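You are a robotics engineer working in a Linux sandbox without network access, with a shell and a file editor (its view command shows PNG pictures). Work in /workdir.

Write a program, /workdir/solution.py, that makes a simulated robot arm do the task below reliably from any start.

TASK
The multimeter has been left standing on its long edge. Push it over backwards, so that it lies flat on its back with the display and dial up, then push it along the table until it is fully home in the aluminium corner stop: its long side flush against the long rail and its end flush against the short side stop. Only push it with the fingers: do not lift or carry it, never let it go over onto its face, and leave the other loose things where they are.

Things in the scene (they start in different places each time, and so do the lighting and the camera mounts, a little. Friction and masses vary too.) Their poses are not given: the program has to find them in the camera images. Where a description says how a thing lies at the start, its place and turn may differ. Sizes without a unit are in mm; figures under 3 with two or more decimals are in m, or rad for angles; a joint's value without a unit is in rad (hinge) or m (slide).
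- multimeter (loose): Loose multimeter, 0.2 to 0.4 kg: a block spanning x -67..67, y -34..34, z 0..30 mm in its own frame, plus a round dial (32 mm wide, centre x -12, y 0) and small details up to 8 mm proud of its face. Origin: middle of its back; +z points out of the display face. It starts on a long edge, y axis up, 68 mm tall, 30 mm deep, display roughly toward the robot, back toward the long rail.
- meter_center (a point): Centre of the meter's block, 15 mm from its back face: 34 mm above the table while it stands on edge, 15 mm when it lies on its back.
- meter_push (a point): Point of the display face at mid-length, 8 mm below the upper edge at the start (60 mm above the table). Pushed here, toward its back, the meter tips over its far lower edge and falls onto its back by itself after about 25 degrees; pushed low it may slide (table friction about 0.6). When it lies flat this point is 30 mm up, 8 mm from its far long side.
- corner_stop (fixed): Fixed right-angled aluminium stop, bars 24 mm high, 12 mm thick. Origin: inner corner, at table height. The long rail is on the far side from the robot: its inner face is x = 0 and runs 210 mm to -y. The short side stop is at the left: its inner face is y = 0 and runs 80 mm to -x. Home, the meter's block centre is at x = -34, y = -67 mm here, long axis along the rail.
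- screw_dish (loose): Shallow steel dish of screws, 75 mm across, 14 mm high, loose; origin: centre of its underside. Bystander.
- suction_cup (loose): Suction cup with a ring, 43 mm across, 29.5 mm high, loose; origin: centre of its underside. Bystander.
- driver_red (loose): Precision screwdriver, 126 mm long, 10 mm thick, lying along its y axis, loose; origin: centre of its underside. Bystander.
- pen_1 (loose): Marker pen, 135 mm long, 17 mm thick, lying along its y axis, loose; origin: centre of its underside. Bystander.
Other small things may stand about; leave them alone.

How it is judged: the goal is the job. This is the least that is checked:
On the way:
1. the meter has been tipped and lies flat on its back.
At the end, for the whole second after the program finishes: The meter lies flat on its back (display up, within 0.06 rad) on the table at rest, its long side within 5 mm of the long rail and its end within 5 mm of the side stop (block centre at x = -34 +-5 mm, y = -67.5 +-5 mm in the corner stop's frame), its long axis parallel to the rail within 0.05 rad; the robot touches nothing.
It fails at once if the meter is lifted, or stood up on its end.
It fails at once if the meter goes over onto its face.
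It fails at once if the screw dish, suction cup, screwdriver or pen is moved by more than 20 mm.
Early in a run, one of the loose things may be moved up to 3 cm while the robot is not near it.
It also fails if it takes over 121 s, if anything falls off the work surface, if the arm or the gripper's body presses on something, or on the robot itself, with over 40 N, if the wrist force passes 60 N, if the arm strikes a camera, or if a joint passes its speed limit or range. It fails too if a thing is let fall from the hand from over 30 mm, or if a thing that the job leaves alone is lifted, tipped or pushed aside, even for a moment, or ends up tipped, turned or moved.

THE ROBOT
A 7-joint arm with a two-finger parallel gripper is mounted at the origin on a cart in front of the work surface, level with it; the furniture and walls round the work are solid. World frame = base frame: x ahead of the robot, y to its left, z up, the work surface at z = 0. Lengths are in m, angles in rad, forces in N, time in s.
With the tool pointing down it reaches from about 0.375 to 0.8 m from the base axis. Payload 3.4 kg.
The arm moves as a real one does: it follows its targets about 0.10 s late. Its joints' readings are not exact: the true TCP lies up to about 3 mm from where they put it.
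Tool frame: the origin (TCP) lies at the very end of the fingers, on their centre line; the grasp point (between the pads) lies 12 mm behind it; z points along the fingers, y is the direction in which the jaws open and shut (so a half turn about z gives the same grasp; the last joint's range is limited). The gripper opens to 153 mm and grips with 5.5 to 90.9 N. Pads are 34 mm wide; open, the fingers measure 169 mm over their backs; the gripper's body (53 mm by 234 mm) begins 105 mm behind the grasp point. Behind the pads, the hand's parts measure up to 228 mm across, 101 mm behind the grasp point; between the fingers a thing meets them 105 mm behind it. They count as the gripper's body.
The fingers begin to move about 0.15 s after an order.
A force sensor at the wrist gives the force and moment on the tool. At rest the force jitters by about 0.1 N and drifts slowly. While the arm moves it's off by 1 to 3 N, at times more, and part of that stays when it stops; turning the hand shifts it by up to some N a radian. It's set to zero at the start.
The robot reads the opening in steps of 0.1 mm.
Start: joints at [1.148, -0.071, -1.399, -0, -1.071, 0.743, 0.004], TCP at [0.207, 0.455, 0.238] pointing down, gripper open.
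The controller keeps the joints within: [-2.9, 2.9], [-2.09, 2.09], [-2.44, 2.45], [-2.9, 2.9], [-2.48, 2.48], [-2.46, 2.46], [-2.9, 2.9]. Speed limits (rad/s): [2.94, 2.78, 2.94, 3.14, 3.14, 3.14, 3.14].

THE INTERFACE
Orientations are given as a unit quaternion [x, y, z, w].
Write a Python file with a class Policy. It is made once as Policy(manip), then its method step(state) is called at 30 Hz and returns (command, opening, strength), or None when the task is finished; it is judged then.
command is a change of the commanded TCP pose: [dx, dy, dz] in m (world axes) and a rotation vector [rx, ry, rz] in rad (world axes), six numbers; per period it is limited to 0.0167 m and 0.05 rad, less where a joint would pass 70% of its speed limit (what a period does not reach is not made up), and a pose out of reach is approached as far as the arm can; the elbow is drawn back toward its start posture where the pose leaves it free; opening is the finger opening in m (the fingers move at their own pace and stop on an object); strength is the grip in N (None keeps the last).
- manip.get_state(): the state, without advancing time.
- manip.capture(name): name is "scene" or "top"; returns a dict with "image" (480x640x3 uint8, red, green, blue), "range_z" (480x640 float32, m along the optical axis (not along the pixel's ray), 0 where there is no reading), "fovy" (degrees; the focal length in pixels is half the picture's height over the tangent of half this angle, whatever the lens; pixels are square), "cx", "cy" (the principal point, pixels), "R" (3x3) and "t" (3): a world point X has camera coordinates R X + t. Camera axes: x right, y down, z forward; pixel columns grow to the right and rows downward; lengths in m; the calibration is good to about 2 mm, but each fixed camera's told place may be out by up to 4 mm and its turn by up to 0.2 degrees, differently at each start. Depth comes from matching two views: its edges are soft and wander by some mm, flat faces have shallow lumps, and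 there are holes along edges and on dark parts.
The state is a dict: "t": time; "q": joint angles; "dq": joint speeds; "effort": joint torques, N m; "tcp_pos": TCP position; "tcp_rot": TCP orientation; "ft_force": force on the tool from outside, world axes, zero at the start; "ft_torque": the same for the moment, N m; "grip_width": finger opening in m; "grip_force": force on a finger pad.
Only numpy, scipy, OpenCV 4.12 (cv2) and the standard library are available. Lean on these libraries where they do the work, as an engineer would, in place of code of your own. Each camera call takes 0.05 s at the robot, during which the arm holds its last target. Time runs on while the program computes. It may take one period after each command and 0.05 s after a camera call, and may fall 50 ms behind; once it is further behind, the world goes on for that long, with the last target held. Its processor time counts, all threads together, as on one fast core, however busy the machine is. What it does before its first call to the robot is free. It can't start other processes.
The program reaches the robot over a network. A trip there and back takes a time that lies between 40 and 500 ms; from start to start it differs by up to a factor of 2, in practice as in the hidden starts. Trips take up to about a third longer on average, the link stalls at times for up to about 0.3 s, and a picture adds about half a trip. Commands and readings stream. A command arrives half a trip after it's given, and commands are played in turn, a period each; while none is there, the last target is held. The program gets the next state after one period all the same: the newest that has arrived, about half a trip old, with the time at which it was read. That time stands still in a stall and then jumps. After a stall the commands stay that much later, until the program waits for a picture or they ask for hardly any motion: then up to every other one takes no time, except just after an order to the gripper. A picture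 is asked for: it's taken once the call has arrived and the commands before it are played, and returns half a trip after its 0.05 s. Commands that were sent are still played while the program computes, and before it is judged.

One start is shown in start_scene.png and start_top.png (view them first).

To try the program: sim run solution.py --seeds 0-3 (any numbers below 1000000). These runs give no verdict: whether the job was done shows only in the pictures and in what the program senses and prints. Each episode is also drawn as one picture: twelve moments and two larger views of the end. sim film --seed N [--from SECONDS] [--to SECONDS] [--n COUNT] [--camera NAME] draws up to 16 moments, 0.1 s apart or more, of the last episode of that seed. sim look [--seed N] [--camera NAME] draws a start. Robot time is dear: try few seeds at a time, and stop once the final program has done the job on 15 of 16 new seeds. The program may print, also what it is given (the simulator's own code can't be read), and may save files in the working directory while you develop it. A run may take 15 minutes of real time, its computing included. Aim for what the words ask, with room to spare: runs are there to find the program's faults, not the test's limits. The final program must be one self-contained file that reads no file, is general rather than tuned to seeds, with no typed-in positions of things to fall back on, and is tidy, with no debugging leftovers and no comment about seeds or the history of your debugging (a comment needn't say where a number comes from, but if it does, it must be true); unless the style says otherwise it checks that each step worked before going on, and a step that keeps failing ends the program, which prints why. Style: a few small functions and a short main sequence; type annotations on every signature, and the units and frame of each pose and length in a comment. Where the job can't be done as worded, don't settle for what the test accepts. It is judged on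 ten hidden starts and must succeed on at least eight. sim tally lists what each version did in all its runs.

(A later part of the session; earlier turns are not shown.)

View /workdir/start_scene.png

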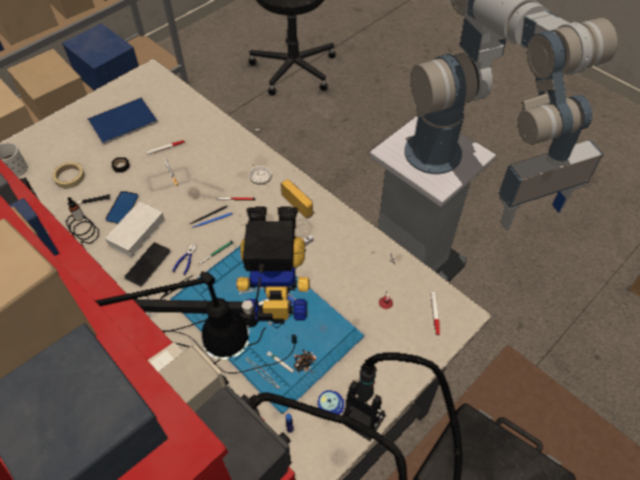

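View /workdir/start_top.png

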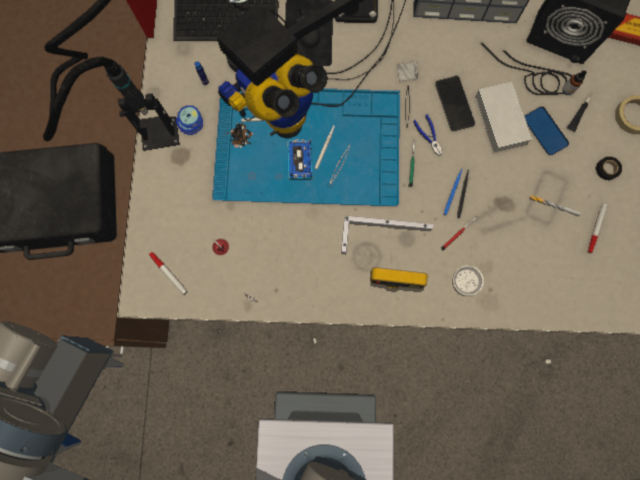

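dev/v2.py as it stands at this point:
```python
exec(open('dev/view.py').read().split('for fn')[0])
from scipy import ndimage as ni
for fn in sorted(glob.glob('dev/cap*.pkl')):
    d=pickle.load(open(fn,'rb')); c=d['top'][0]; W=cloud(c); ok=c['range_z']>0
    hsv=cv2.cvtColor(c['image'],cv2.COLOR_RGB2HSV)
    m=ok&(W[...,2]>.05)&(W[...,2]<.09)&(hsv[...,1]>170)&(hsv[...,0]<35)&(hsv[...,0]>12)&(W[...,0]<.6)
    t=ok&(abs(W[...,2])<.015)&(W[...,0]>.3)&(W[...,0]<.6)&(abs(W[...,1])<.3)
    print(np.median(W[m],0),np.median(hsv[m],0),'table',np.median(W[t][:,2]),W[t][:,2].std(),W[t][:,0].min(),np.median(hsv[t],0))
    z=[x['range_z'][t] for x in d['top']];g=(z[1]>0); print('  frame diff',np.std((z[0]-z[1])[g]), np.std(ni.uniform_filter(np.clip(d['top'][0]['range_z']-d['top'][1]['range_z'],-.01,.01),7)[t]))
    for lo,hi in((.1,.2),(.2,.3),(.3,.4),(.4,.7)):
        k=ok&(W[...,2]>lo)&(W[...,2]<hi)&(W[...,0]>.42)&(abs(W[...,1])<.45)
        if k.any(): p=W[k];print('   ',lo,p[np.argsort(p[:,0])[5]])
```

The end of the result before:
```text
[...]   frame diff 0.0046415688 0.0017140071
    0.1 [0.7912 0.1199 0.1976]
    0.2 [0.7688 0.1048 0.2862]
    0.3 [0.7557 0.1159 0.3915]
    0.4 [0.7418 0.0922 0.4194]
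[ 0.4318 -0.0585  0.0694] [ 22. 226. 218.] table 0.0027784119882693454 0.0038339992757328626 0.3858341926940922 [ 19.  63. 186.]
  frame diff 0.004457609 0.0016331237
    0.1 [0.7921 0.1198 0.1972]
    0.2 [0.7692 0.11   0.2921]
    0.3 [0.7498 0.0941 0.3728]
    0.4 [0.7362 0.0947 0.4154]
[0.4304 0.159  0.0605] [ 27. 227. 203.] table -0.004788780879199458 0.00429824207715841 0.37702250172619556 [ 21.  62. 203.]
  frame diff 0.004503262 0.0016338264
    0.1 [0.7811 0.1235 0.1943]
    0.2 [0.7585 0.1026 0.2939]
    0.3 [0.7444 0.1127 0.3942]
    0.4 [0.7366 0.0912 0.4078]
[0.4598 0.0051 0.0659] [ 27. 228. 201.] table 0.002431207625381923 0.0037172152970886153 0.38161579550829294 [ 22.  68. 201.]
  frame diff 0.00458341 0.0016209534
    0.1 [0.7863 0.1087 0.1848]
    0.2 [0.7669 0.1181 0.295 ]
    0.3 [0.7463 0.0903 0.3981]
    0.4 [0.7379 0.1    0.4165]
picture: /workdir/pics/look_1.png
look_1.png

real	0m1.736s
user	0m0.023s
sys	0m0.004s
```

```bash
cd /workdir; for s in $(seq 11 33); do sim look --seed $s --camera top >/dev/null; done; cat > dev/m.py <<'E'
import cv2,numpy as np
ims=[cv2.imread('pics/look_%d.png'%i) for i in range(1,25)];print(ims[0].shape)
ims=[i[170:340,110:550] for i in ims]
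cv2.imwrite('dev/a.png',cv2.resize(np.vstack([np.hstack(ims[i:i+3]) for i in range(0,24,3)]),None,fx=1.2,fy=1.2))
E
python3 dev/m.py
```

View /workdir/dev/a.png

```text
(480, 640, 3)
```

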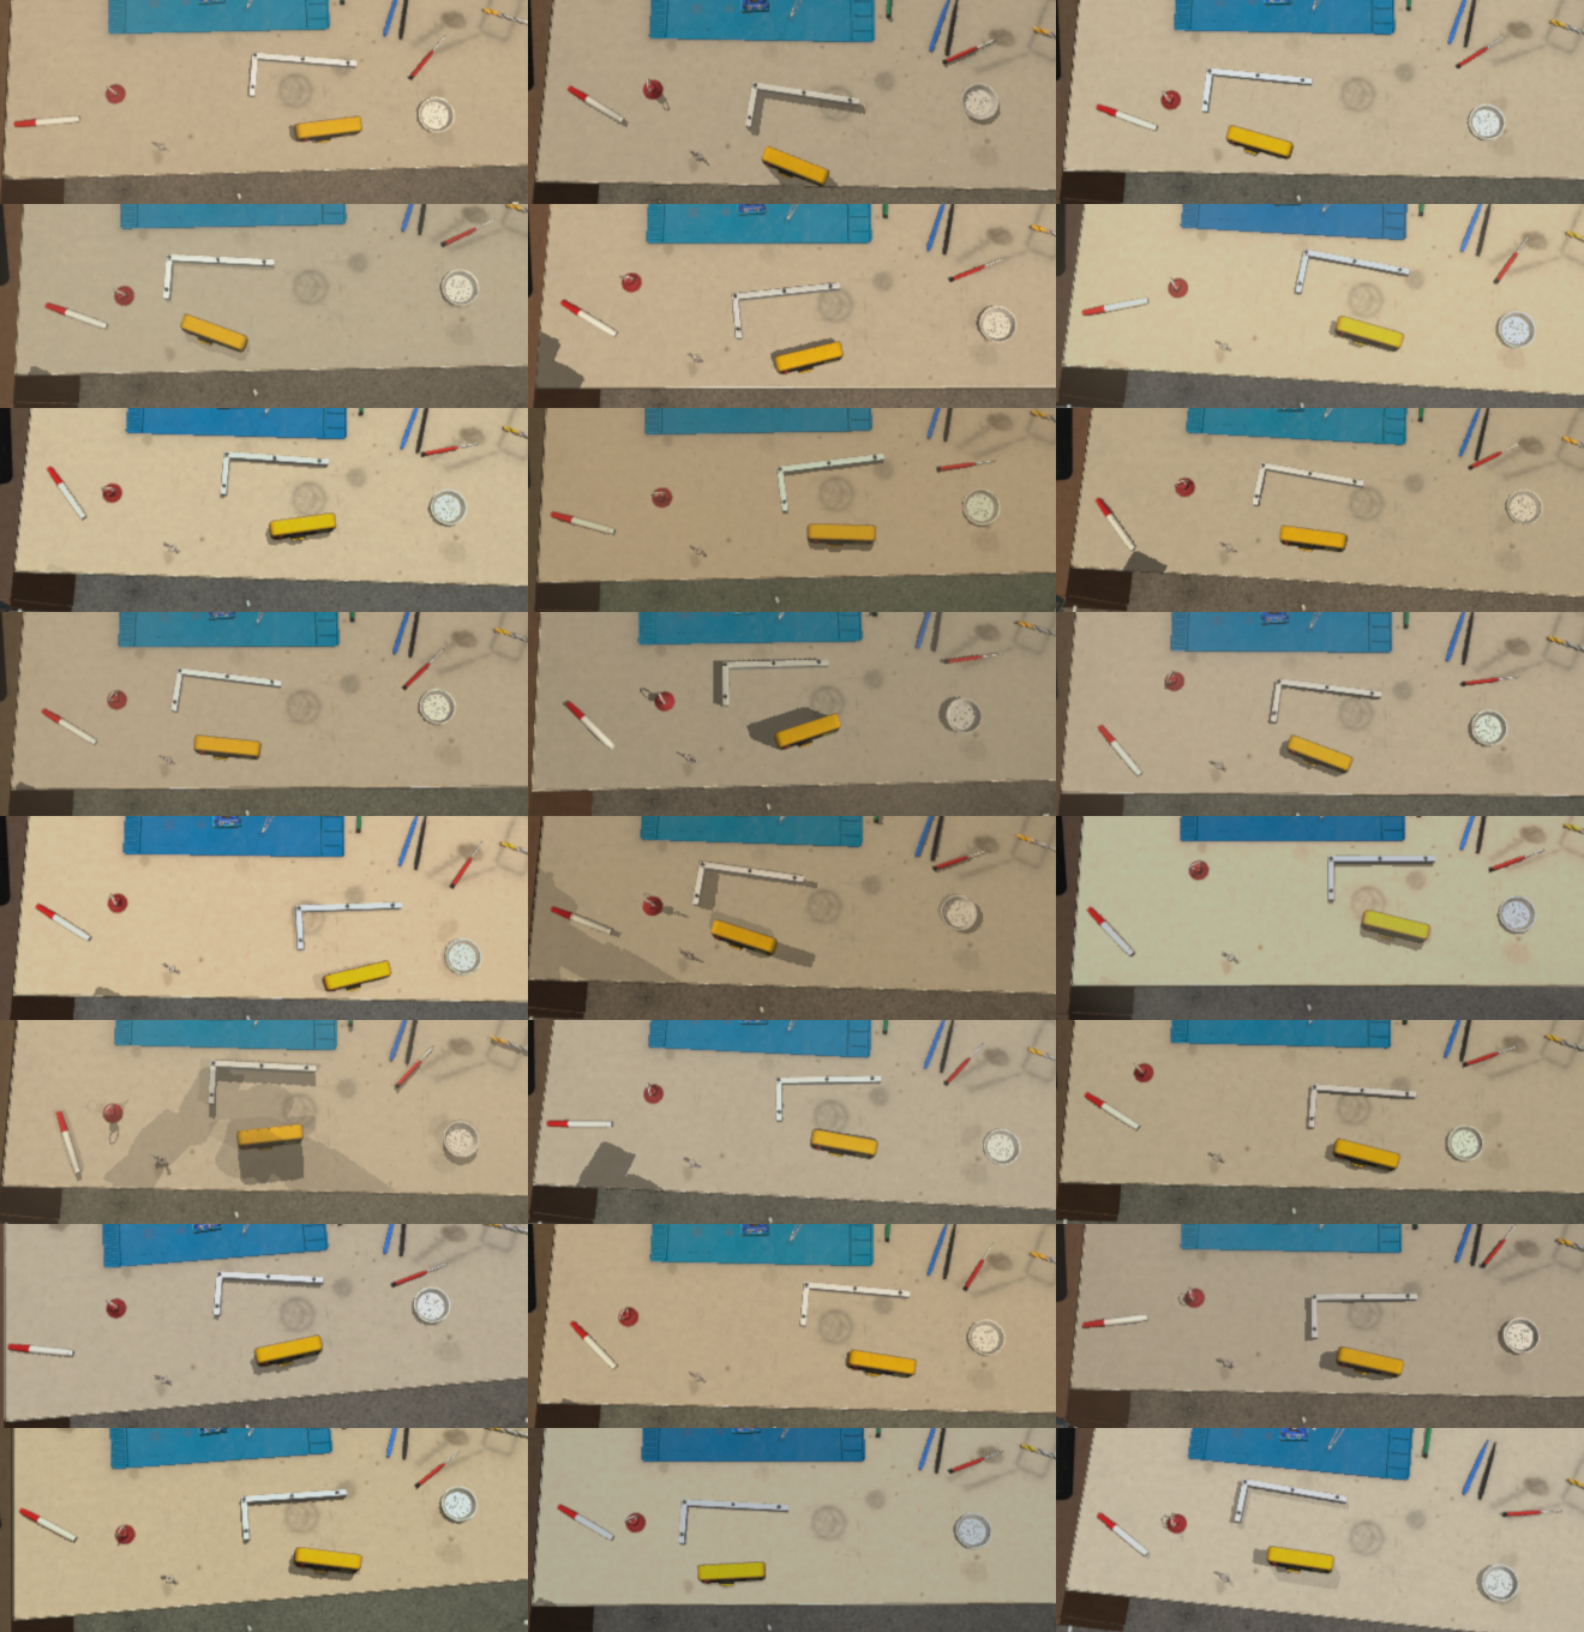

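```bash
cd /workdir; cat > dev/head.py <<'E'
"""Tip the multimeter onto its back, then push it home into the corner stop.

Lengths are in m, angles in rad, forces in N, times in s. Positions are in the
world frame unless a comment says otherwise. The tool always points down.
"""
from __future__ import annotations

from typing import Any, Generator, NamedTuple, Optional

import cv2
import numpy as np
from scipy import ndimage, optimize
from scipy.spatial.transform import Rotation

# Sizes of the things, m.
METER_LENGTH, METER_WIDTH, METER_DEPTH = 0.134, 0.068, 0.030
RAIL_LENGTH, SIDE_LENGTH, BAR_THICKNESS, BAR_HEIGHT = 0.210, 0.080, 0.012, 0.024
# Boxes (x0, x1, y0, y1) of the rail and the side stop, m, stop frame.
BARS = ((0.0, BAR_THICKNESS, -RAIL_LENGTH, BAR_THICKNESS),
        (-SIDE_LENGTH, 0.0, 0.0, BAR_THICKNESS))

# Height map of the table within the arm's reach: first cell (x, y) and cell size, m; cell counts.
MAP_ORIGIN, MAP_CELL, MAP_SHAPE = np.array([0.30, -0.50]), 0.003, (170, 334)


class Failure(Exception):
    """A step did not work; the message says why."""


class Frame(NamedTuple):
    """A frame in the table plane: origin (m) and turn about z (rad), world frame.

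    The meter's frame lies at the centre of its footprint, with y along its length
    and x pointing away from the robot, so at home it is parallel to the stop's.
    """
    x: float
    y: float
    yaw: float

    def axes(self) -> np.ndarray:
        """The frame's x and y axes, as rows, in the world frame."""
        c, s = np.cos(self.yaw), np.sin(self.yaw)
        return np.array([[c, s], [-s, c]])

    def world(self, xy: Any) -> np.ndarray:
        """Points (m) of this frame, in the world frame."""
        return np.asarray(xy) @ self.axes() + self[:2]

    def local(self, other: Frame) -> Frame:
        """Another frame's pose in this one."""
        x, y = self.axes() @ np.subtract(other[:2], self[:2])
        return Frame(x, y, other.yaw - self.yaw)


# ---------------------------------------------------------------- perception

class View:
    """One picture from the top camera. Heights (m) count from the table as seen in it."""

    def __init__(self, shot: dict[str, Any]) -> None:
        self.rgb = shot["image"]
        depth = shot["range_z"]
        rows, cols = depth.shape
        focal = rows / 2 / np.tan(np.radians(shot["fovy"]) / 2)
        lens = np.array([[focal, 0, shot["cx"]], [0, focal, shot["cy"]], [0, 0, 1]])
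        self.to_image = lens @ shot["R"]
        self.eye = -shot["R"].T @ shot["t"]  # m, world frame
        ray_z = np.linalg.inv(self.to_image)[2]
        z = self.eye[2] + depth * (ray_z[0] * np.arange(cols) + ray_z[1] * np.arange(rows)[:, None] + ray_z[2])
        self.eye[2] -= (table_z := np.median(z[(depth > 0) & (np.abs(z) < 0.015)]))
        self.height = np.where(depth > 0, z - table_z, np.nan).astype(np.float32)

    def pixels(self, xy: np.ndarray, height: Any) -> np.ndarray:
        """Pixels (column, row) of world points xy (m) at a height (m)."""
        z = np.broadcast_to(height, xy.shape[:-1])[..., None]
        p = (np.concatenate([xy, z], axis=-1) - self.eye) @ self.to_image.T
        return p[..., :2] / p[..., 2:]

    def points(self, pixels: np.ndarray, height: float) -> np.ndarray:
        """World xy (m) at which the rays of pixels (column, row) reach a height (m)."""
        rays = np.c_[pixels, np.ones(len(pixels))] @ np.linalg.inv(self.to_image).T
        return self.eye[:2] + rays[:, :2] * (height - self.eye[2]) / rays[:, 2:]


def box_outline(box: tuple[float, float, float, float], trim: float) -> tuple[np.ndarray, np.ndarray]:
    """Points (m) and outward normals along a box's sides, leaving out `trim` (m) at the corners."""
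    x0, x1, y0, y1 = box
    xs, ys = np.arange(x0 + trim, x1 - trim, 0.002), np.arange(y0 + trim, y1 - trim, 0.002)
    rows = [(x, y, nx, 0) for x, nx in ((x0, -1), (x1, 1)) for y in ys]
    rows += [(x, y, 0, ny) for y, ny in ((y0, -1), (y1, 1)) for x in xs]
    return np.array(rows)[:, :2], np.array(rows)[:, 2:]


def fit_outline(view: View, feature: np.ndarray, guess: Frame, points: np.ndarray,
                normals: np.ndarray, heights: Any) -> Frame:
    """Refine a pose so that `feature` falls most steeply across an outline (m, object frame)."""
    feature = ndimage.gaussian_filter(feature.astype(np.float32), 0.6)
    pairs = np.stack([points - 0.002 * normals, points + 0.002 * normals])
    unit = np.array([0.002, 0.002, 0.02])  # first search step: m, m, rad

    def cost(step: np.ndarray) -> float:
        uv = view.pixels(Frame(*(guess + step * unit)).world(pairs), heights)
        inside, outside = ndimage.map_coordinates(feature, [uv[..., 1], uv[..., 0]], order=1)
        return float(np.mean(outside - inside))

    simplex = np.vstack([np.zeros(3), np.eye(3)])
    best = optimize.minimize(cost, np.zeros(3), method="Nelder-Mead",
                             options={"initial_simplex": simplex, "xatol": 0.02, "fatol": 0.01})
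    return Frame(*(guess + best.x * unit))


def find_stop(view: View) -> Frame:
    """The stop's frame: an L matched in the height map, then fitted to its bright top face."""
    cells = MAP_ORIGIN + MAP_CELL * np.moveaxis(np.indices(MAP_SHAPE), 0, -1)
    uv = view.pixels(cells, BAR_HEIGHT).astype(np.float32)
    heights = cv2.remap(np.clip(np.nan_to_num(view.height), -0.005, BAR_HEIGHT), uv, None, cv2.INTER_LINEAR)
    anchor = np.array([45, 80])  # the inner corner's cell in the template
    matches = []
    for yaw in np.arange(-0.5, 0.51, 0.04):
        template = np.zeros((75, 100), np.float32)
        for x0, x1, y0, y1 in BARS:
            corners = Frame(0, 0, yaw).world([(x0, y0), (x1, y0), (x1, y1), (x0, y1)]) / MAP_CELL + anchor
            cv2.fillConvexPoly(template, np.rint(16 * corners[:, ::-1]).astype(np.int32), 1.0, shift=4)
        scores = cv2.matchTemplate(heights, cv2.GaussianBlur(template, (0, 0), 1.0), cv2.TM_CCOEFF)
        band = cv2.GaussianBlur(template, (0, 0), 1.0) - cv2.GaussianBlur(template, (0, 0), 4.0)
        scores = cv2.matchTemplate(heights, band, cv2.TM_CCORR) / (BAR_HEIGHT * np.sum(band * template))
        _, score, _, (col, row) = cv2.minMaxLoc(scores)
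        matches.append((score, Frame(*(MAP_ORIGIN + MAP_CELL * (anchor + (row, col))), yaw)))
    score, guess = max(matches)
    print('score',score,guess)
    if score < 0.35:
        raise Failure("the corner stop is not to be seen")
    points, normals = (np.vstack(part) for part in zip(*(box_outline(bar, 0.002) for bar in BARS)))
    return fit_outline(view, view.rgb[..., 2], guess, points, normals, BAR_HEIGHT)


def find_meter(view: View) -> tuple[Frame, float]:
    """The meter's frame and the height (m) of its top, from its yellow case."""
    rgb = view.rgb.astype(np.float32)
    yellow = (np.minimum(rgb[..., 0], 1.25 * rgb[..., 1]) - rgb[..., 2]) / (rgb.max(axis=2) + 20)
    mask = (yellow > 0.5) & ~(view.height > 0.10)
    labels, _ = ndimage.label(cv2.dilate(mask.astype(np.uint8), np.ones((3, 3))))
    for label, window in enumerate(ndimage.find_objects(labels), 1):
        pixels = np.argwhere((labels[window] == label) & mask[window])[:, ::-1] + (window[1].start, window[0].start)
        if len(pixels) < 150:
            continue
        inside = cv2.fillConvexPoly(np.zeros(mask.shape, np.uint8), cv2.convexHull(pixels.astype(np.int32)), 1)
        heights = view.height[(cv2.erode(inside, np.ones((5, 5))) > 0) & np.isfinite(view.height)]
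        if len(heights) < 50:
            continue
        top = float(np.median(heights))
        centre, sides, degrees = cv2.minAreaRect(view.points(pixels, top).astype(np.float32))
        print('cand',centre,sides,top)
        if top < 0.018 or abs(max(sides) - METER_LENGTH) > 0.015:
            continue
        yaw = np.radians(degrees + (90 if sides[0] > sides[1] else 0))
        guess = Frame(*centre, (yaw + np.pi / 2) % np.pi - np.pi / 2)
        standing = top > (METER_WIDTH + METER_DEPTH) / 2
        across, tall = (METER_DEPTH, METER_WIDTH) if standing else (METER_WIDTH, METER_DEPTH)
        points, normals = box_outline((-across / 2, across / 2, -METER_LENGTH / 2, METER_LENGTH / 2), 0.008)
        return fit_outline(view, yellow, guess, points, normals, tall), top
    raise Failure("the meter is not to be seen")
E
cat > dev/tp.py <<'E'
import sys,pickle,glob,time
exec(open('dev/head.py').read())
def draw(v,stop,m,top):
    S=5;im=cv2.resize(v.rgb[...,::-1],None,fx=S,fy=S,interpolation=cv2.INTER_CUBIC)
    def poly(f,b,h):
        x0,x1,y0,y1=b;uv=v.pixels(f.world([(x0,y0),(x1,y0),(x1,y1),(x0,y1)]),h)
        cv2.polylines(im,[np.rint((uv+.5)*S-.5).astype(np.int32)],True,(0,0,255),1)
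    for b in BARS: poly(stop,b,.024)
    a,h=(.015,.068) if top>.05 else (.034,.03)
    poly(m,(-a,a,-.067,.067),h)
    u,w=(v.pixels(stop.world([-.07,-.11]),0)*S).astype(int)
    return im[w-250:w+250,u-320:u+320]
if __name__=='__main__':
  out=[]
  for fn in sorted(glob.glob('dev/cap*.pkl')):
    d=pickle.load(open(fn,'rb'))
    for c in d['top'][:2]:
        t=time.process_time();v=View(c);s=find_stop(v);m,top=find_meter(v);print(np.round(s,4),np.round(s.local(m),4),top,time.process_time()-t)
    out.append(draw(v,s,m,top))
  cv2.imwrite('dev/a.png',np.vstack([np.hstack(out[i:i+2]) for i in (0,2,4)]))
E
python3 dev/tp.py
```

View /workdir/dev/a.png

```text
score 0.6295889019966125 Frame(x=np.float64(0.624), y=np.float64(-0.008000000000000007), yaw=np.float64(0.019999999999999796))
cand (1.1848034858703613, -0.7927595376968384) (0.08661117404699326, 0.02961098775267601) 0.0286068394780159
cand (0.47724953293800354, -0.14163359999656677) (0.13164657354354858, 0.030065901577472687) 0.06471812725067139
[ 0.6221 -0.0082  0.0253] [-0.1488 -0.1293 -0.2011] 0.06471812725067139 0.09078144599999993
score 0.6395931839942932 Frame(x=np.float64(0.627), y=np.float64(-0.008000000000000007), yaw=np.float64(-0.02000000000000024))
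cand (1.184888243675232, -0.7928358912467957) (0.08661952614784241, 0.02961384877562523) 0.028607968240976334
cand (0.47745028138160706, -0.14171892404556274) (0.1317167729139328, 0.030112991109490395) 0.06427030265331268
[ 0.6221 -0.0083  0.0253] [-0.1488 -0.1293 -0.2003] 0.06427030265331268 0.07955197999999997
score 0.6965997219085693 Frame(x=np.float64(0.612), y=np.float64(0.265), yaw=np.float64(0.13999999999999968))
cand (0.485073983669281, 0.11290185898542404) (0.03097177855670452, 0.13122524321079254) 0.06583864241838455
[0.6104 0.2659 0.1331] [-0.1452 -0.1349 -0.0511] 0.06583864241838455 0.07910539999999999
score 0.6792808175086975 Frame(x=np.float64(0.612), y=np.float64(0.265), yaw=np.float64(0.13999999999999968))
cand (0.48499926924705505, 0.11286484450101852) (0.03070426918566227, 0.13113798201084137) 0.06645067036151886
[0.6105 0.2659 0.1333] [-0.1452 -0.1349 -0.0516] 0.06645067036151886 0.07962488899999998
score 0.6299721598625183 Frame(x=np.float64(0.5489999999999999), y=np.float64(0.244), yaw=np.float64(0.13999999999999968))
cand (1.1846596002578735, -0.7902941703796387) (0.08735057711601257, 0.02719421312212944) 0.027551453560590744
cand (0.4295726418495178, 0.11204269528388977) (0.13186652958393097, 0.029776982963085175) 0.06504993885755539
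[0.5518 0.2427 0.1407] [-0.1397 -0.113  -0.1809] 0.06504993885755539 0.0771025110000001
score 0.6675910353660583 Frame(x=np.float64(0.552), y=np.float64(0.241), yaw=np.float64(0.13999999999999968))
cand (1.1848057508468628, -0.7904236912727356) (0.08736474812030792, 0.027199063450098038) 0.027441158890724182
cand (0.4287603497505188, 0.11198189854621887) (0.13135012984275818, 0.028602149337530136) 0.06604012101888657
[0.5518 0.2427 0.1407] [-0.1397 -0.1131 -0.1812] 0.06604012101888657 0.07644985100000001
score 0.6543852686882019 Frame(x=np.float64(0.5609999999999999), y=np.float64(0.08499999999999996), yaw=np.float64(0.05999999999999972))
cand (1.20081627368927, -0.7859556078910828) (0.06982113420963287, 0.050051137804985046) 0.027632569894194603
cand (0.43183445930480957, -0.060728318989276886) (0.030047275125980377, 0.13172924518585205) 0.0671854317188263
[0.5632 0.0825 0.0418] [-0.137  -0.1379  0.1349] 0.0671854317188263 0.07872119900000007
score 0.6297464370727539 Frame(x=np.float64(0.5609999999999999), y=np.float64(0.08199999999999996), yaw=np.float64(0.05999999999999972))
cand (1.2009299993515015, -0.7860579490661621) (0.06982997804880142, 0.05005750060081482) 0.02735806629061699
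cand (0.43204838037490845, -0.0608636736869812) (0.030095957219600677, 0.13194257020950317) 0.06500044465065002
[0.5632 0.0825 0.0415] [-0.137  -0.1379  0.1348] 0.06500044465065002 0.0797210989999999
score 0.666033148765564 Frame(x=np.float64(0.5820000000000001), y=np.float64(0.274), yaw=np.float64(-0.06000000000000022))
cand (1.1741243600845337, -0.792061448097229) (0.08621534705162048, 0.021107103675603867) 0.02409125491976738
cand (0.43146100640296936, 0.16016238927841187) (0.1328759640455246, 0.031131025403738022) 0.06539365649223328
[ 0.5819  0.2721 -0.0859] [-0.1405 -0.1244  0.0448] 0.06539365649223328 0.07633848099999985
score 0.6834374070167542 Frame(x=np.float64(0.585), y=np.float64(0.271), yaw=np.float64(-0.1000000000000002))
cand (1.174737811088562, -0.7926267981529236) (0.08627605438232422, 0.021121831610798836) 0.0230194553732872
cand (0.431486576795578, 0.16019399464130402) (0.1329018473625183, 0.03109770454466343) 0.06493864953517914
[ 0.5818  0.2721 -0.0858] [-0.1405 -0.1244  0.0448] 0.06493864953517914 0.07373655199999996
score 0.6240770220756531 Frame(x=np.float64(0.618), y=np.float64(0.139), yaw=np.float64(-0.14000000000000018))
cand (1.1934376955032349, -0.7906108498573303) (0.08637703210115433, 0.05087963491678238) 0.02628171816468239
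cand (0.4613029956817627, 0.003640301525592804) (0.1314147412776947, 0.030444640666246414) 0.06339131295681
[ 0.6191  0.1406 -0.1479] [-0.1365 -0.1585 -0.0369] 0.06339131295681 0.0777577599999999
score 0.666969895362854 Frame(x=np.float64(0.618), y=np.float64(0.139), yaw=np.float64(-0.14000000000000018))
cand (1.1927132606506348, -0.7896658778190613) (0.08640176057815552, 0.05084467679262161) 0.027840368449687958
cand (0.46133309602737427, 0.0036314427852630615) (0.13142921030521393, 0.03030945174396038) 0.06325148046016693
[ 0.6192  0.1406 -0.148 ] [-0.1366 -0.1585 -0.0369] 0.06325148046016693 0.07785529000000002
```

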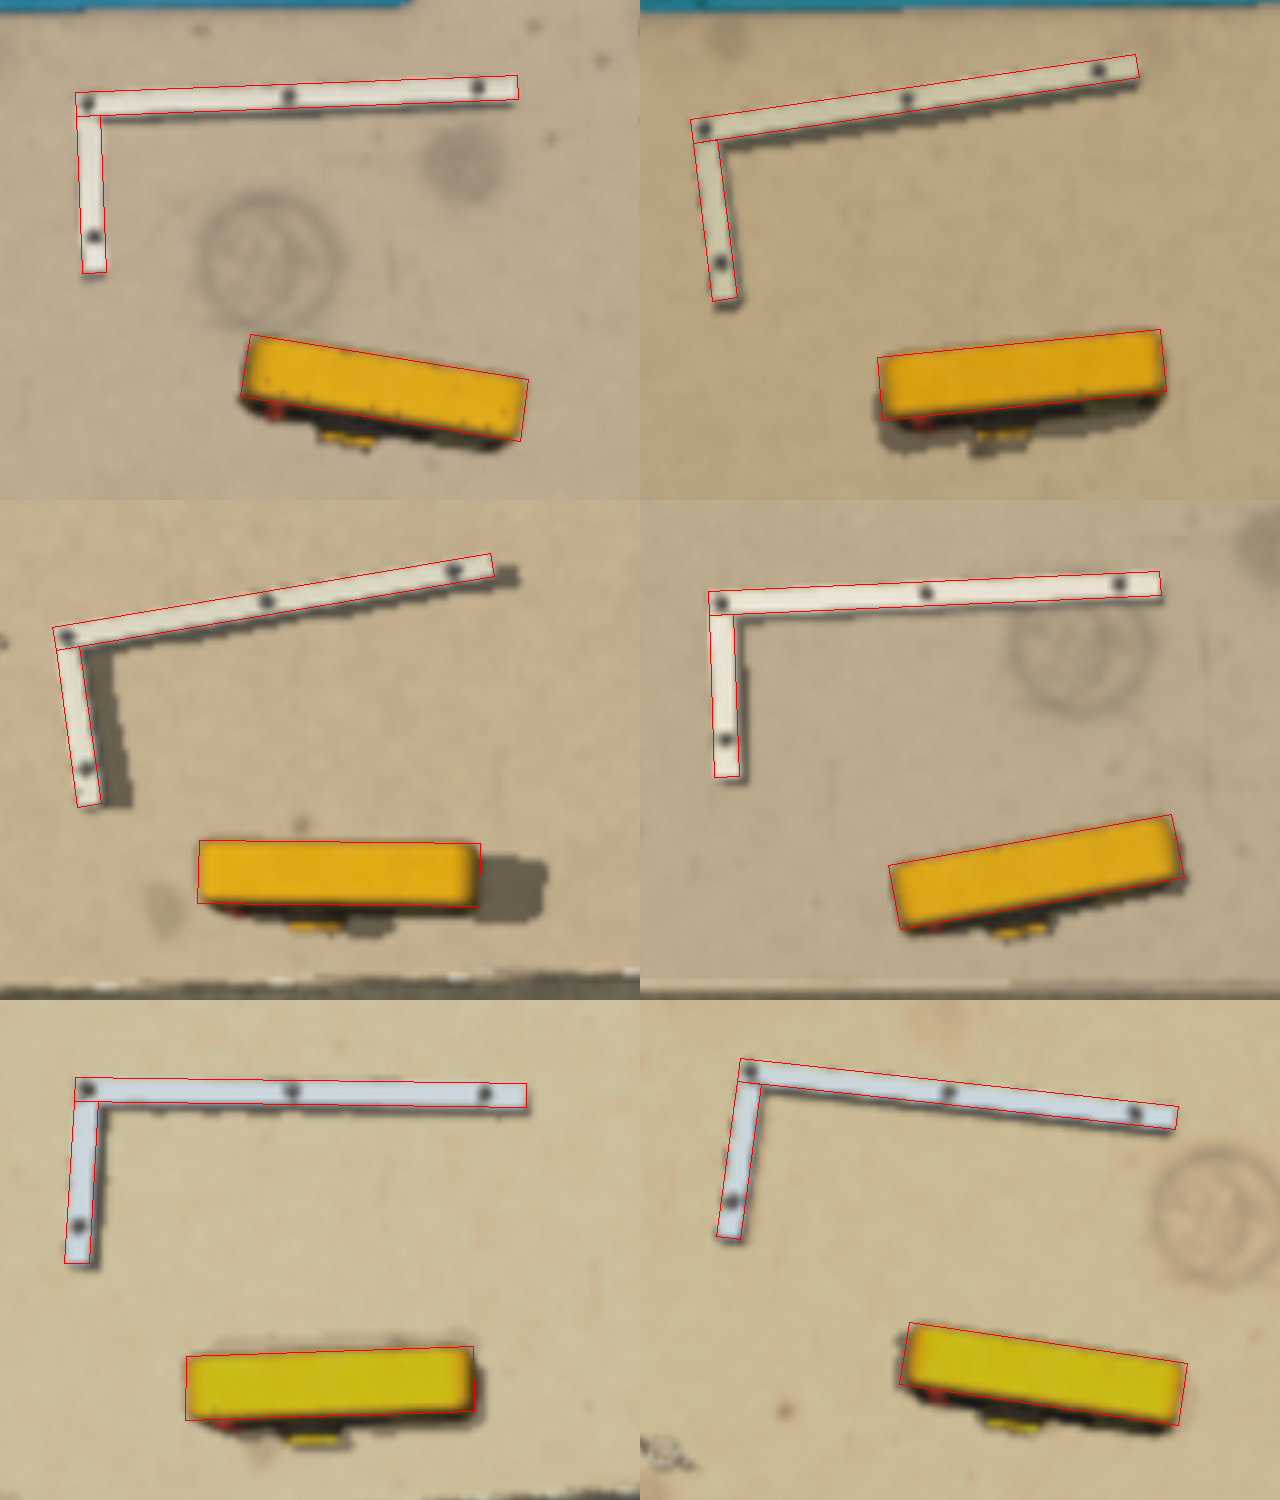

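```bash
cd /workdir; cat > dev/exp_tail.py <<'E'
import pickle,os
np.set_printoptions(precision=4,suppress=True,linewidth=150)
DT=1/30
def pose_of(st):
    R=Rotation.from_quat(st['tcp_rot']).as_matrix()
    return np.r_[st['tcp_pos'],np.arctan2(-R[1,0],-R[0,0])]
class Policy:
    def __init__(s,m):
        s.m=m; s.g=None; s.open=.07; s.log=[]; s.shots=[]
    def step(s,st):
        s.st=st
        if s.g is None: s.cmd=pose_of(st); s.g=s.run()
        s.log.append((st['t'],*s.cmd,*pose_of(st),*st['ft_force'],*st['q']))
        try: tgt=next(s.g)
        except (StopIteration,Failure) as e:
            print(e);pickle.dump((np.array(s.log),s.shots),open('/workdir/dev/exp.pkl','wb'));return None
        d=tgt-s.cmd; s.cmd=tgt
        return [*d[:3],0,0,d[3]],s.open,20.
    def mv(s,g,v,polar=False):
        a=s.cmd.copy();g=np.array(g)
        T=max(np.linalg.norm(g[:3]-a[:3])/v,abs(g[3]-a[3])/.8,.3)*1.57;n=int(T/DT)+1
        if polar:
            a[:2]=np.hypot(*a[:2]),np.arctan2(a[1],a[0]);g[:2]=np.hypot(*g[:2]),np.arctan2(g[1],g[0])
        for i in range(1,n+1):
            p=a+(g-a)*(1-np.cos(np.pi*i/n))/2
            if polar:p[:2]=p[0]*np.cos(p[1]),p[0]*np.sin(p[1])
            yield p
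    def wait(s,T,tag=''):
        for i in range(int(T/DT)): yield s.cmd
        print(tag,round(s.st['t'],2),s.cmd,(pose_of(s.st)-s.cmd)*1000,s.st['ft_force'],s.st['q'] if tag else '')
    def look(s):
        c=s.m.capture('top');s.shots.append(c);return View(c)
    def run(s):
        park=s.cmd.copy()
        v=s.look();stop=find_stop(v);m,_=find_meter(v);print(stop,m)
        P=lambda f,x,y,z:np.r_[f.world([x,y]),z,f.yaw]
        yield from s.mv(P(m,-.052,0,.11),.3,True); yield from s.wait(1,'above')
        yield from s.mv(P(m,-.052,0,.056),.1); yield from s.wait(1,'down')
        yield from s.mv(P(m,-.032,0,.057),.05)
        yield from s.mv(P(m,.012,0,.066),.04); yield from s.wait(1,'tipped')
        yield from s.mv(P(m,.0,0,.11),.1)
        yield from s.mv(park,.3,True); yield from s.wait(1,'park')
        v=s.look()
        try: m2,_=find_meter(v)
        except Failure: m2=Frame(*m.world([.049,0]),m.yaw)
        print(m.local(m2));m=m2
        yield from s.mv(P(m,-.066,0,.08),.3,True); yield from s.wait(1,'above')
        yield from s.mv(P(m,-.066,0,.019),.1); yield from s.wait(1,'down')
        y=stop.local(m).y
        yield from s.mv(P(m,-.051,0,.019),.04)
        yield from s.mv(P(stop,-.095,y,.019),.04); yield from s.wait(1,'near')
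        f0=s.st['ft_force']
        for i in range(1,24):
            yield from s.mv(P(stop,-.095+i*.001,y,.019),.04); yield from s.wait(.7)
            if np.linalg.norm(s.st['ft_force']-f0)>14:break
        yield from s.mv(P(stop,-.1,y,.019),.04)
        yield from s.mv(P(stop,-.1,y,.1),.1)
        yield from s.mv(park,.3,True); yield from s.wait(1,'park')
        s.look()
E
cat dev/head.py dev/exp_tail.py > dev/exp.py; sim run dev/exp.py --seeds 11 --film
```

```text
seed 11: ran (54.36 s, 0.06 s of it while the program computed)
  peaks (forces smoothed over 0.04 s; joint_speed as a share of its limit): {'wrist_N': 15.47, 'joint_speed': 0.22}
  printed:
    score 0.642517626285553 Frame(x=np.float64(0.573), y=np.float64(0.07300000000000006), yaw=np.float64(-0.18000000000000016))
    cand (1.1933577060699463, -0.7859218120574951) (0.07568717747926712, 0.04933755472302437) 0.03032729960978031
    cand (0.4082612097263336, -0.005097799003124237) (0.13096798956394196, 0.030771341174840927) 0.06573568284511566
    Frame(x=np.float64(0.5687183037883612), y=np.float64(0.07418011450500515), yaw=np.float64(-0.1425416839248459)) Frame(x=np.float64(0.40806415458954515), y=np.float64(-0.005068844686595442), yaw=np.float64(-0.3632131211639814))
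    above 4.39 [ 0.3595  0.0134  0.11   -0.3632] [0.1379 0.2126 0.2477 0.3223] [0.1472 0.1322 0.3582] [ 0.043  -0.4746 -1.9682 -0.     -1.2136  0.4344  0.4059]
    down 6.25 [ 0.3595  0.0134  0.056  -0.3632] [ 0.1571  0.0693  0.2165 -0.0655] [ 0.1954 -0.3142  0.3884] [ 0.0426 -0.4428 -2.0598  0.     -1.164   0.3606  0.4059]
    tipped 9.68 [ 0.4193 -0.0093  0.066  -0.3632] [ 0.0115  0.1282  0.1843 -0.0616] [-0.3008 -0.3142  0.3565] [-0.0176 -0.258  -1.9034  0.0001 -1.0726  0.4239  0.3456]
    park 14.38 [0.2069 0.455  0.2383 1.144 ] [ 0.2132  0.0251  0.1539 -0.359 ] [-0.2887 -0.0028 -0.0521] [ 1.1474 -0.072  -1.4005  0.     -1.0673  0.746   0.0037]
    cand (1.1934592723846436, -0.7856235504150391) (0.07564040273427963, 0.05031002312898636) 0.029880205169320107
    cand (0.452919602394104, -0.022153504192829132) (0.1313384473323822, 0.0666208490729332) 0.03215981647372246
    Frame(x=np.float64(0.04856397937620863), y=np.float64(8.781259596989968e-06), yaw=np.float64(-0.0016712526658894666))
    above 18.76 [ 0.3918  0.0012  0.08   -0.3649] [0.1032 0.2037 0.3281 0.3192] [-0.0564  0.2366  0.437 ] [ 0.0085 -0.3542 -1.9465 -0.     -1.1337  0.4156  0.373 ]
    down 20.77 [ 0.3918  0.0012  0.019  -0.3649] [ 0.2533  0.022   0.2572 -0.0897] [-0.373   0.0856  0.1984] [ 0.008  -0.2992 -2.034  -0.0001 -1.068   0.3384  0.373 ]
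    near 24.62 [ 0.4588 -0.0231  0.019  -0.1425] [0.1057 0.111  0.2059 0.0483] [-2.095  -0.1797  0.1008] [-0.046  -0.0887 -1.8592  0.     -0.9682  0.403   0.0965]
     25.83 [ 0.4598 -0.0232  0.019  -0.1425] [ 0.2583  0.0704  0.2007 -0.1132] [-1.6299  0.0184 -0.3483] 
     27.02 [ 0.4608 -0.0234  0.019  -0.1425] [-0.1743  0.1509  0.192   0.0398] [-3.3838  0.8449  2.4708] 
     28.24 [ 0.4618 -0.0235  0.019  -0.1425] [ 0.276   0.0852  0.1668 -0.1063] [-2.1678  0.0486  1.5209] 
     29.38 [ 0.4627 -0.0236  0.019  -0.1425] [0.0864 0.0951 0.1953 0.0863] [-2.4568  0.6648  0.8571] 
     30.63 [ 0.4637 -0.0238  0.019  -0.1425] [ 0.04    0.0198  0.1888 -0.154 ] [-2.6623  0.2797  0.8845] 
     31.79 [ 0.4647 -0.0239  0.019  -0.1425] [0.066  0.0946 0.1937 0.1215] [-2.6855  0.8078  1.2969] 
     33.03 [ 0.4657 -0.0241  0.019  -0.1425] [ 0.114   0.0133  0.1902 -0.1088] [-2.4063  0.5557  1.0905] 
     34.23 [ 0.4667 -0.0242  0.019  -0.1425] [0.0878 0.1038 0.2147 0.1042] [-2.4715  0.6326  1.2722] 
     35.43 [ 0.4677 -0.0244  0.019  -0.1425] [ 0.009   0.086   0.1993 -0.0878] [-2.704  0.72   1.937] 
     36.62 [ 0.4687 -0.0245  0.019  -0.1425] [ 0.2382  0.0786  0.1972 -0.0195] [-1.7172  0.1826 -0.2421] 
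     37.83 [ 0.4697 -0.0246  0.019  -0.1425] [ 0.2627  0.0595  0.2408 -0.1359] [-1.4141  0.545  -0.8697] 
     39.04 [ 0.4707 -0.0248  0.019  -0.1425] [ 0.1199  0.0682  0.1719 -0.0848] [-2.1297  0.0199  0.5853] 
     40.24 [ 0.4717 -0.0249  0.019  -0.1425] [ 0.4063  0.0534  0.2067 -0.1117] [-1.5748  0.4533 -0.2447] 
     41.42 [ 0.4726 -0.0251  0.019  -0.1425] [ 0.0228  0.0589  0.2614 -0.0345] [-1.6873 -0.0403 -0.1653] 
     42.63 [ 0.4736 -0.0252  0.019  -0.1425] [-0.1752  0.1124  0.1414 -0.0526] [-4.5822  0.8117  3.5179] 
     43.83 [ 0.4746 -0.0254  0.019  -0.1425] [-1.1233  0.2316  0.1499  0.0372] [-7.4666  1.8849  6.5356] 
     45.01 [ 0.4756 -0.0255  0.019  -0.1425] [-2.1104  0.3257  0.0571  0.0461] [-9.5012  2.653   8.0994] 
     46.21 [ 0.4766 -0.0256  0.019  -0.1425] [-3.1242  0.4109 -0.0439  0.0903] [-11.6404   3.3058   9.7345] 
    park 52.4 [0.2069 0.455  0.2383 1.144 ] [ 0.3441 -0.0227  0.2052 -0.5053] [0.1204 0.0651 0.0387] [ 1.1473 -0.0719 -1.4002 -0.0002 -1.0675  0.7459  0.0037]
seed 11 drawn, picture: /workdir/pics/film_7_11.png
1 run
```

View /workdir/pics/film_7_11.png

```bash
cd /workdir; cp dev/exp.pkl dev/exp11.pkl; cat > dev/tp2.py <<'E'
exec(open('dev/tp.py').read().split("if __name__")[0])
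np.set_printoptions(precision=4,suppress=True,linewidth=150)
log,shots=pickle.load(open('dev/exp11.pkl','rb'))
s=find_stop(View(shots[0]));out=[]
for c in shots[1:]:
    v=View(c);m,top=find_meter(v);print(s.local(m));out.append(draw(v,s,m,top))
    rgb=v.rgb.astype(np.float32)
    v.rgb=np.dstack([np.clip(255*(np.minimum(rgb[..., 0], 1.25 * rgb[..., 1]) - rgb[..., 2]) / (rgb.max(axis=2) + 20),0,255).astype(np.uint8)]*3);out.append(draw(v,s,m,top))
cv2.imwrite('dev/a.png',np.vstack([np.hstack(out[:2]),np.hstack(out[2:])]))
k=(log[:,0]>20.7)&(log[:,0]<25);print(log[k][::3][:,[0,1,5,9,10,11]])
E
python3 dev/tp2.py; sim film --seed 11 --from 6 --to 9 --n 12
```

View /workdir/dev/a.png

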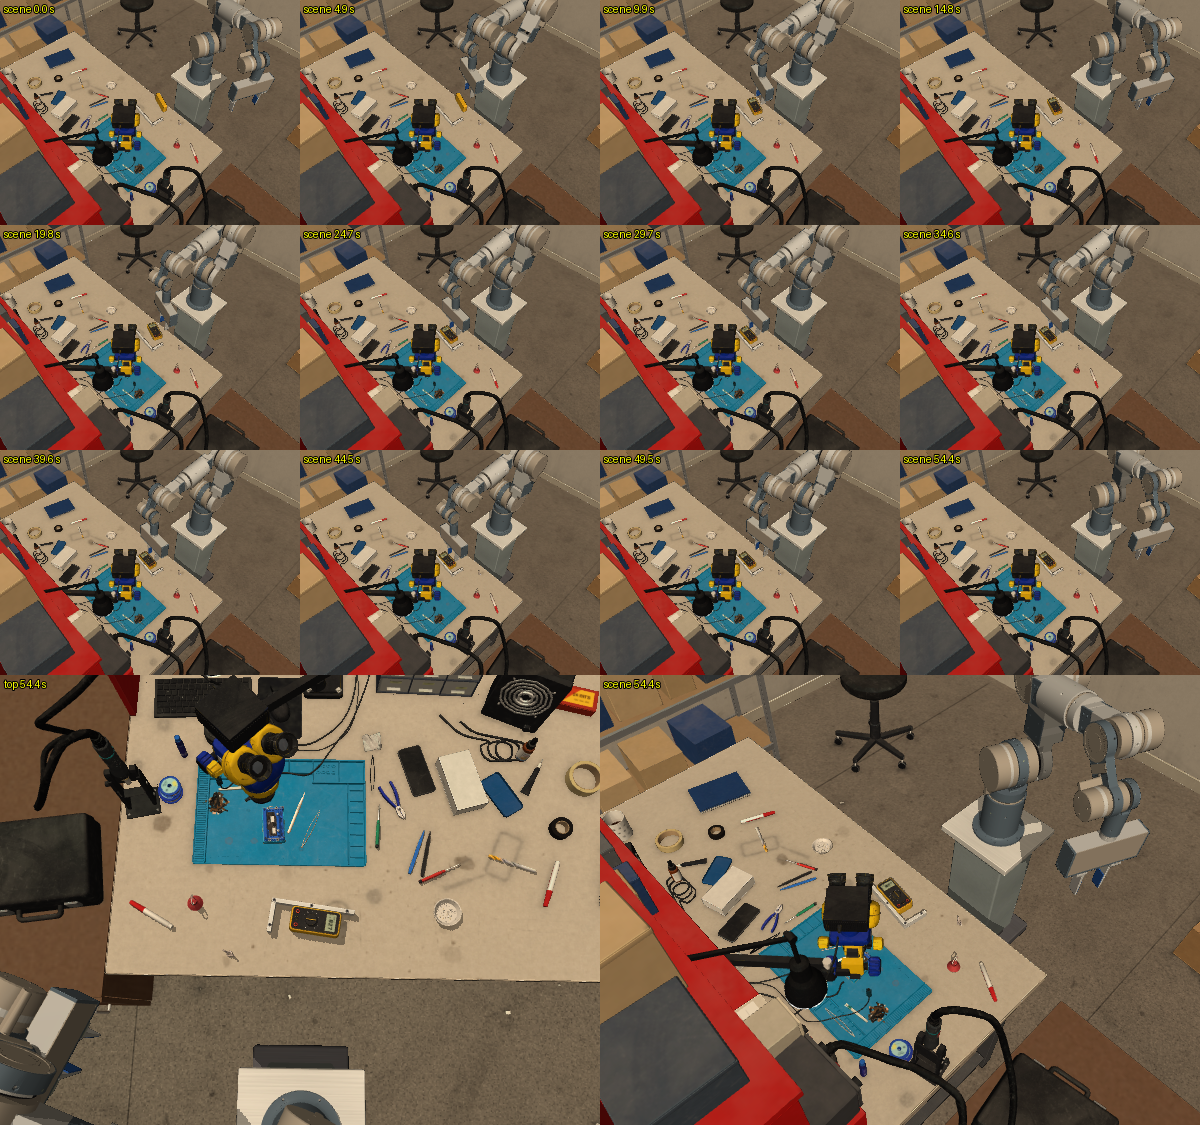

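```text
score 0.642517626285553 Frame(x=np.float64(0.573), y=np.float64(0.07300000000000006), yaw=np.float64(-0.18000000000000016))
cand (1.1934592723846436, -0.7856235504150391) (0.07564040273427963, 0.05031002312898636) 0.029880205169320107
cand (0.452919602394104, -0.022153504192829132) (0.1313384473323822, 0.0666208490729332) 0.03215981647372246
Frame(x=np.float64(-0.10037848991535996), y=np.float64(-0.11188902044225393), yaw=np.float64(-0.22234268990502498))
cand (1.1943590641021729, -0.7867929935455322) (0.07577015459537506, 0.04939165711402893) 0.028897561132907867
cand (0.5164945125579834, -0.030974462628364563) (0.13150785863399506, 0.06773127615451813) 0.030037976801395416
Frame(x=np.float64(-0.036118574284712185), y=np.float64(-0.11140706716342848), yaw=np.float64(0.0032204584804462477))
[[20.7083  0.3918  0.392  -0.4538  0.1152  0.0876]
 [20.775   0.3918  0.3921 -0.373   0.0856  0.1984]
 [20.8583  0.3927  0.3921 -0.4027  0.0913  0.178 ]
 [20.9833  0.3953  0.3921 -0.5251  0.1513  0.322 ]
 [21.025   0.3988  0.3921 -0.4738  0.0993  0.1798]
 [21.1917  0.4023  0.3923 -0.0638  0.185   0.4669]
 [21.2917  0.4049  0.3931 -0.0604  0.0815  0.3341]
 [21.4     0.4058  0.3957 -0.2879 -0.2464  0.2471]
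 [21.5     0.4061  0.3994  0.0386 -0.4617 -0.095 ]
 [21.6     0.4069  0.4021 -0.3298 -0.26   -0.1332]
 [21.675   0.4081  0.4032 -0.8295  0.104   0.0317]
 [21.775   0.4099  0.4051 -0.4404  0.0707 -0.2398]
 [21.9     0.4121  0.4062 -0.3951  0.4202  0.2188]
 [22.0083  0.4147  0.4067 -0.8833  0.309   0.421 ]
 [22.0583  0.4177  0.4071 -0.1571  0.3264  0.1158]
 [22.1917  0.4209  0.4094 -0.1718 -0.2439  0.215 ]
 [22.2917  0.4244  0.4113 -1.7994  0.6888  0.0606]
 [22.3833  0.428   0.4126 -3.0937 -0.1225  1.6653]
 [22.4917  0.4317  0.4162 -2.6303  0.3065  0.6602]
 [22.5917  0.4354  0.4197 -1.877   0.1388 -0.3751]
 [22.7     0.4391  0.4231 -1.5724 -0.4236 -0.7138]
 [22.7917  0.4426  0.4263 -1.504  -0.2714 -0.2659]
 [22.8917  0.4459  0.4302 -1.5449 -0.2563 -0.8686]
 [22.9917  0.449   0.4339 -1.4321  0.4723  0.2032]
 [23.0667  0.4517  0.4367 -1.9857 -0.0192 -0.5877]
 [23.2     0.454   0.4412 -1.8194 -0.2847 -0.6717]
 [23.3     0.4559  0.4442 -1.5928  0.4332 -0.2985]
 [23.375   0.4574  0.4462 -2.0618  0.8419  0.8128]
 [23.5     0.4583  0.4505 -1.388   0.5279 -1.177 ]
 [23.5917  0.4588  0.4527 -1.3813  0.5929 -0.1492]
 [23.7083  0.4588  0.4549 -2.5782  0.6032  0.5361]
 [23.7667  0.4588  0.4562 -2.3757  0.4469  0.3488]
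 [23.9083  0.4588  0.4578 -2.7422  0.4718  1.5582]
 [24.0083  0.4588  0.4586 -1.9636  0.3252  0.1604]
 [24.0583  0.4588  0.4588 -2.2848  0.3283  0.8156]
 [24.1583  0.4588  0.4588 -2.6053  0.2973  1.0095]
 [24.3     0.4588  0.4588 -2.2947  0.2092  1.0427]
 [24.375   0.4588  0.4588 -2.3927  0.2959  0.7586]
 [24.475   0.4588  0.4588 -1.9083 -0.0288 -0.1217]
 [24.5583  0.4588  0.4589 -2.0993 -0.069   0.1934]
 [24.6833  0.4588  0.4589 -1.9345 -0.1036  0.1103]
 [24.7917  0.459   0.4589 -1.8811 -0.068   0.0169]
 [24.875   0.4593  0.4589 -1.8745 -0.0772 -0.0931]
 [24.9583  0.4596  0.4589 -1.756  -0.1811 -0.0807]]
picture: /workdir/pics/part_0_11.png
```

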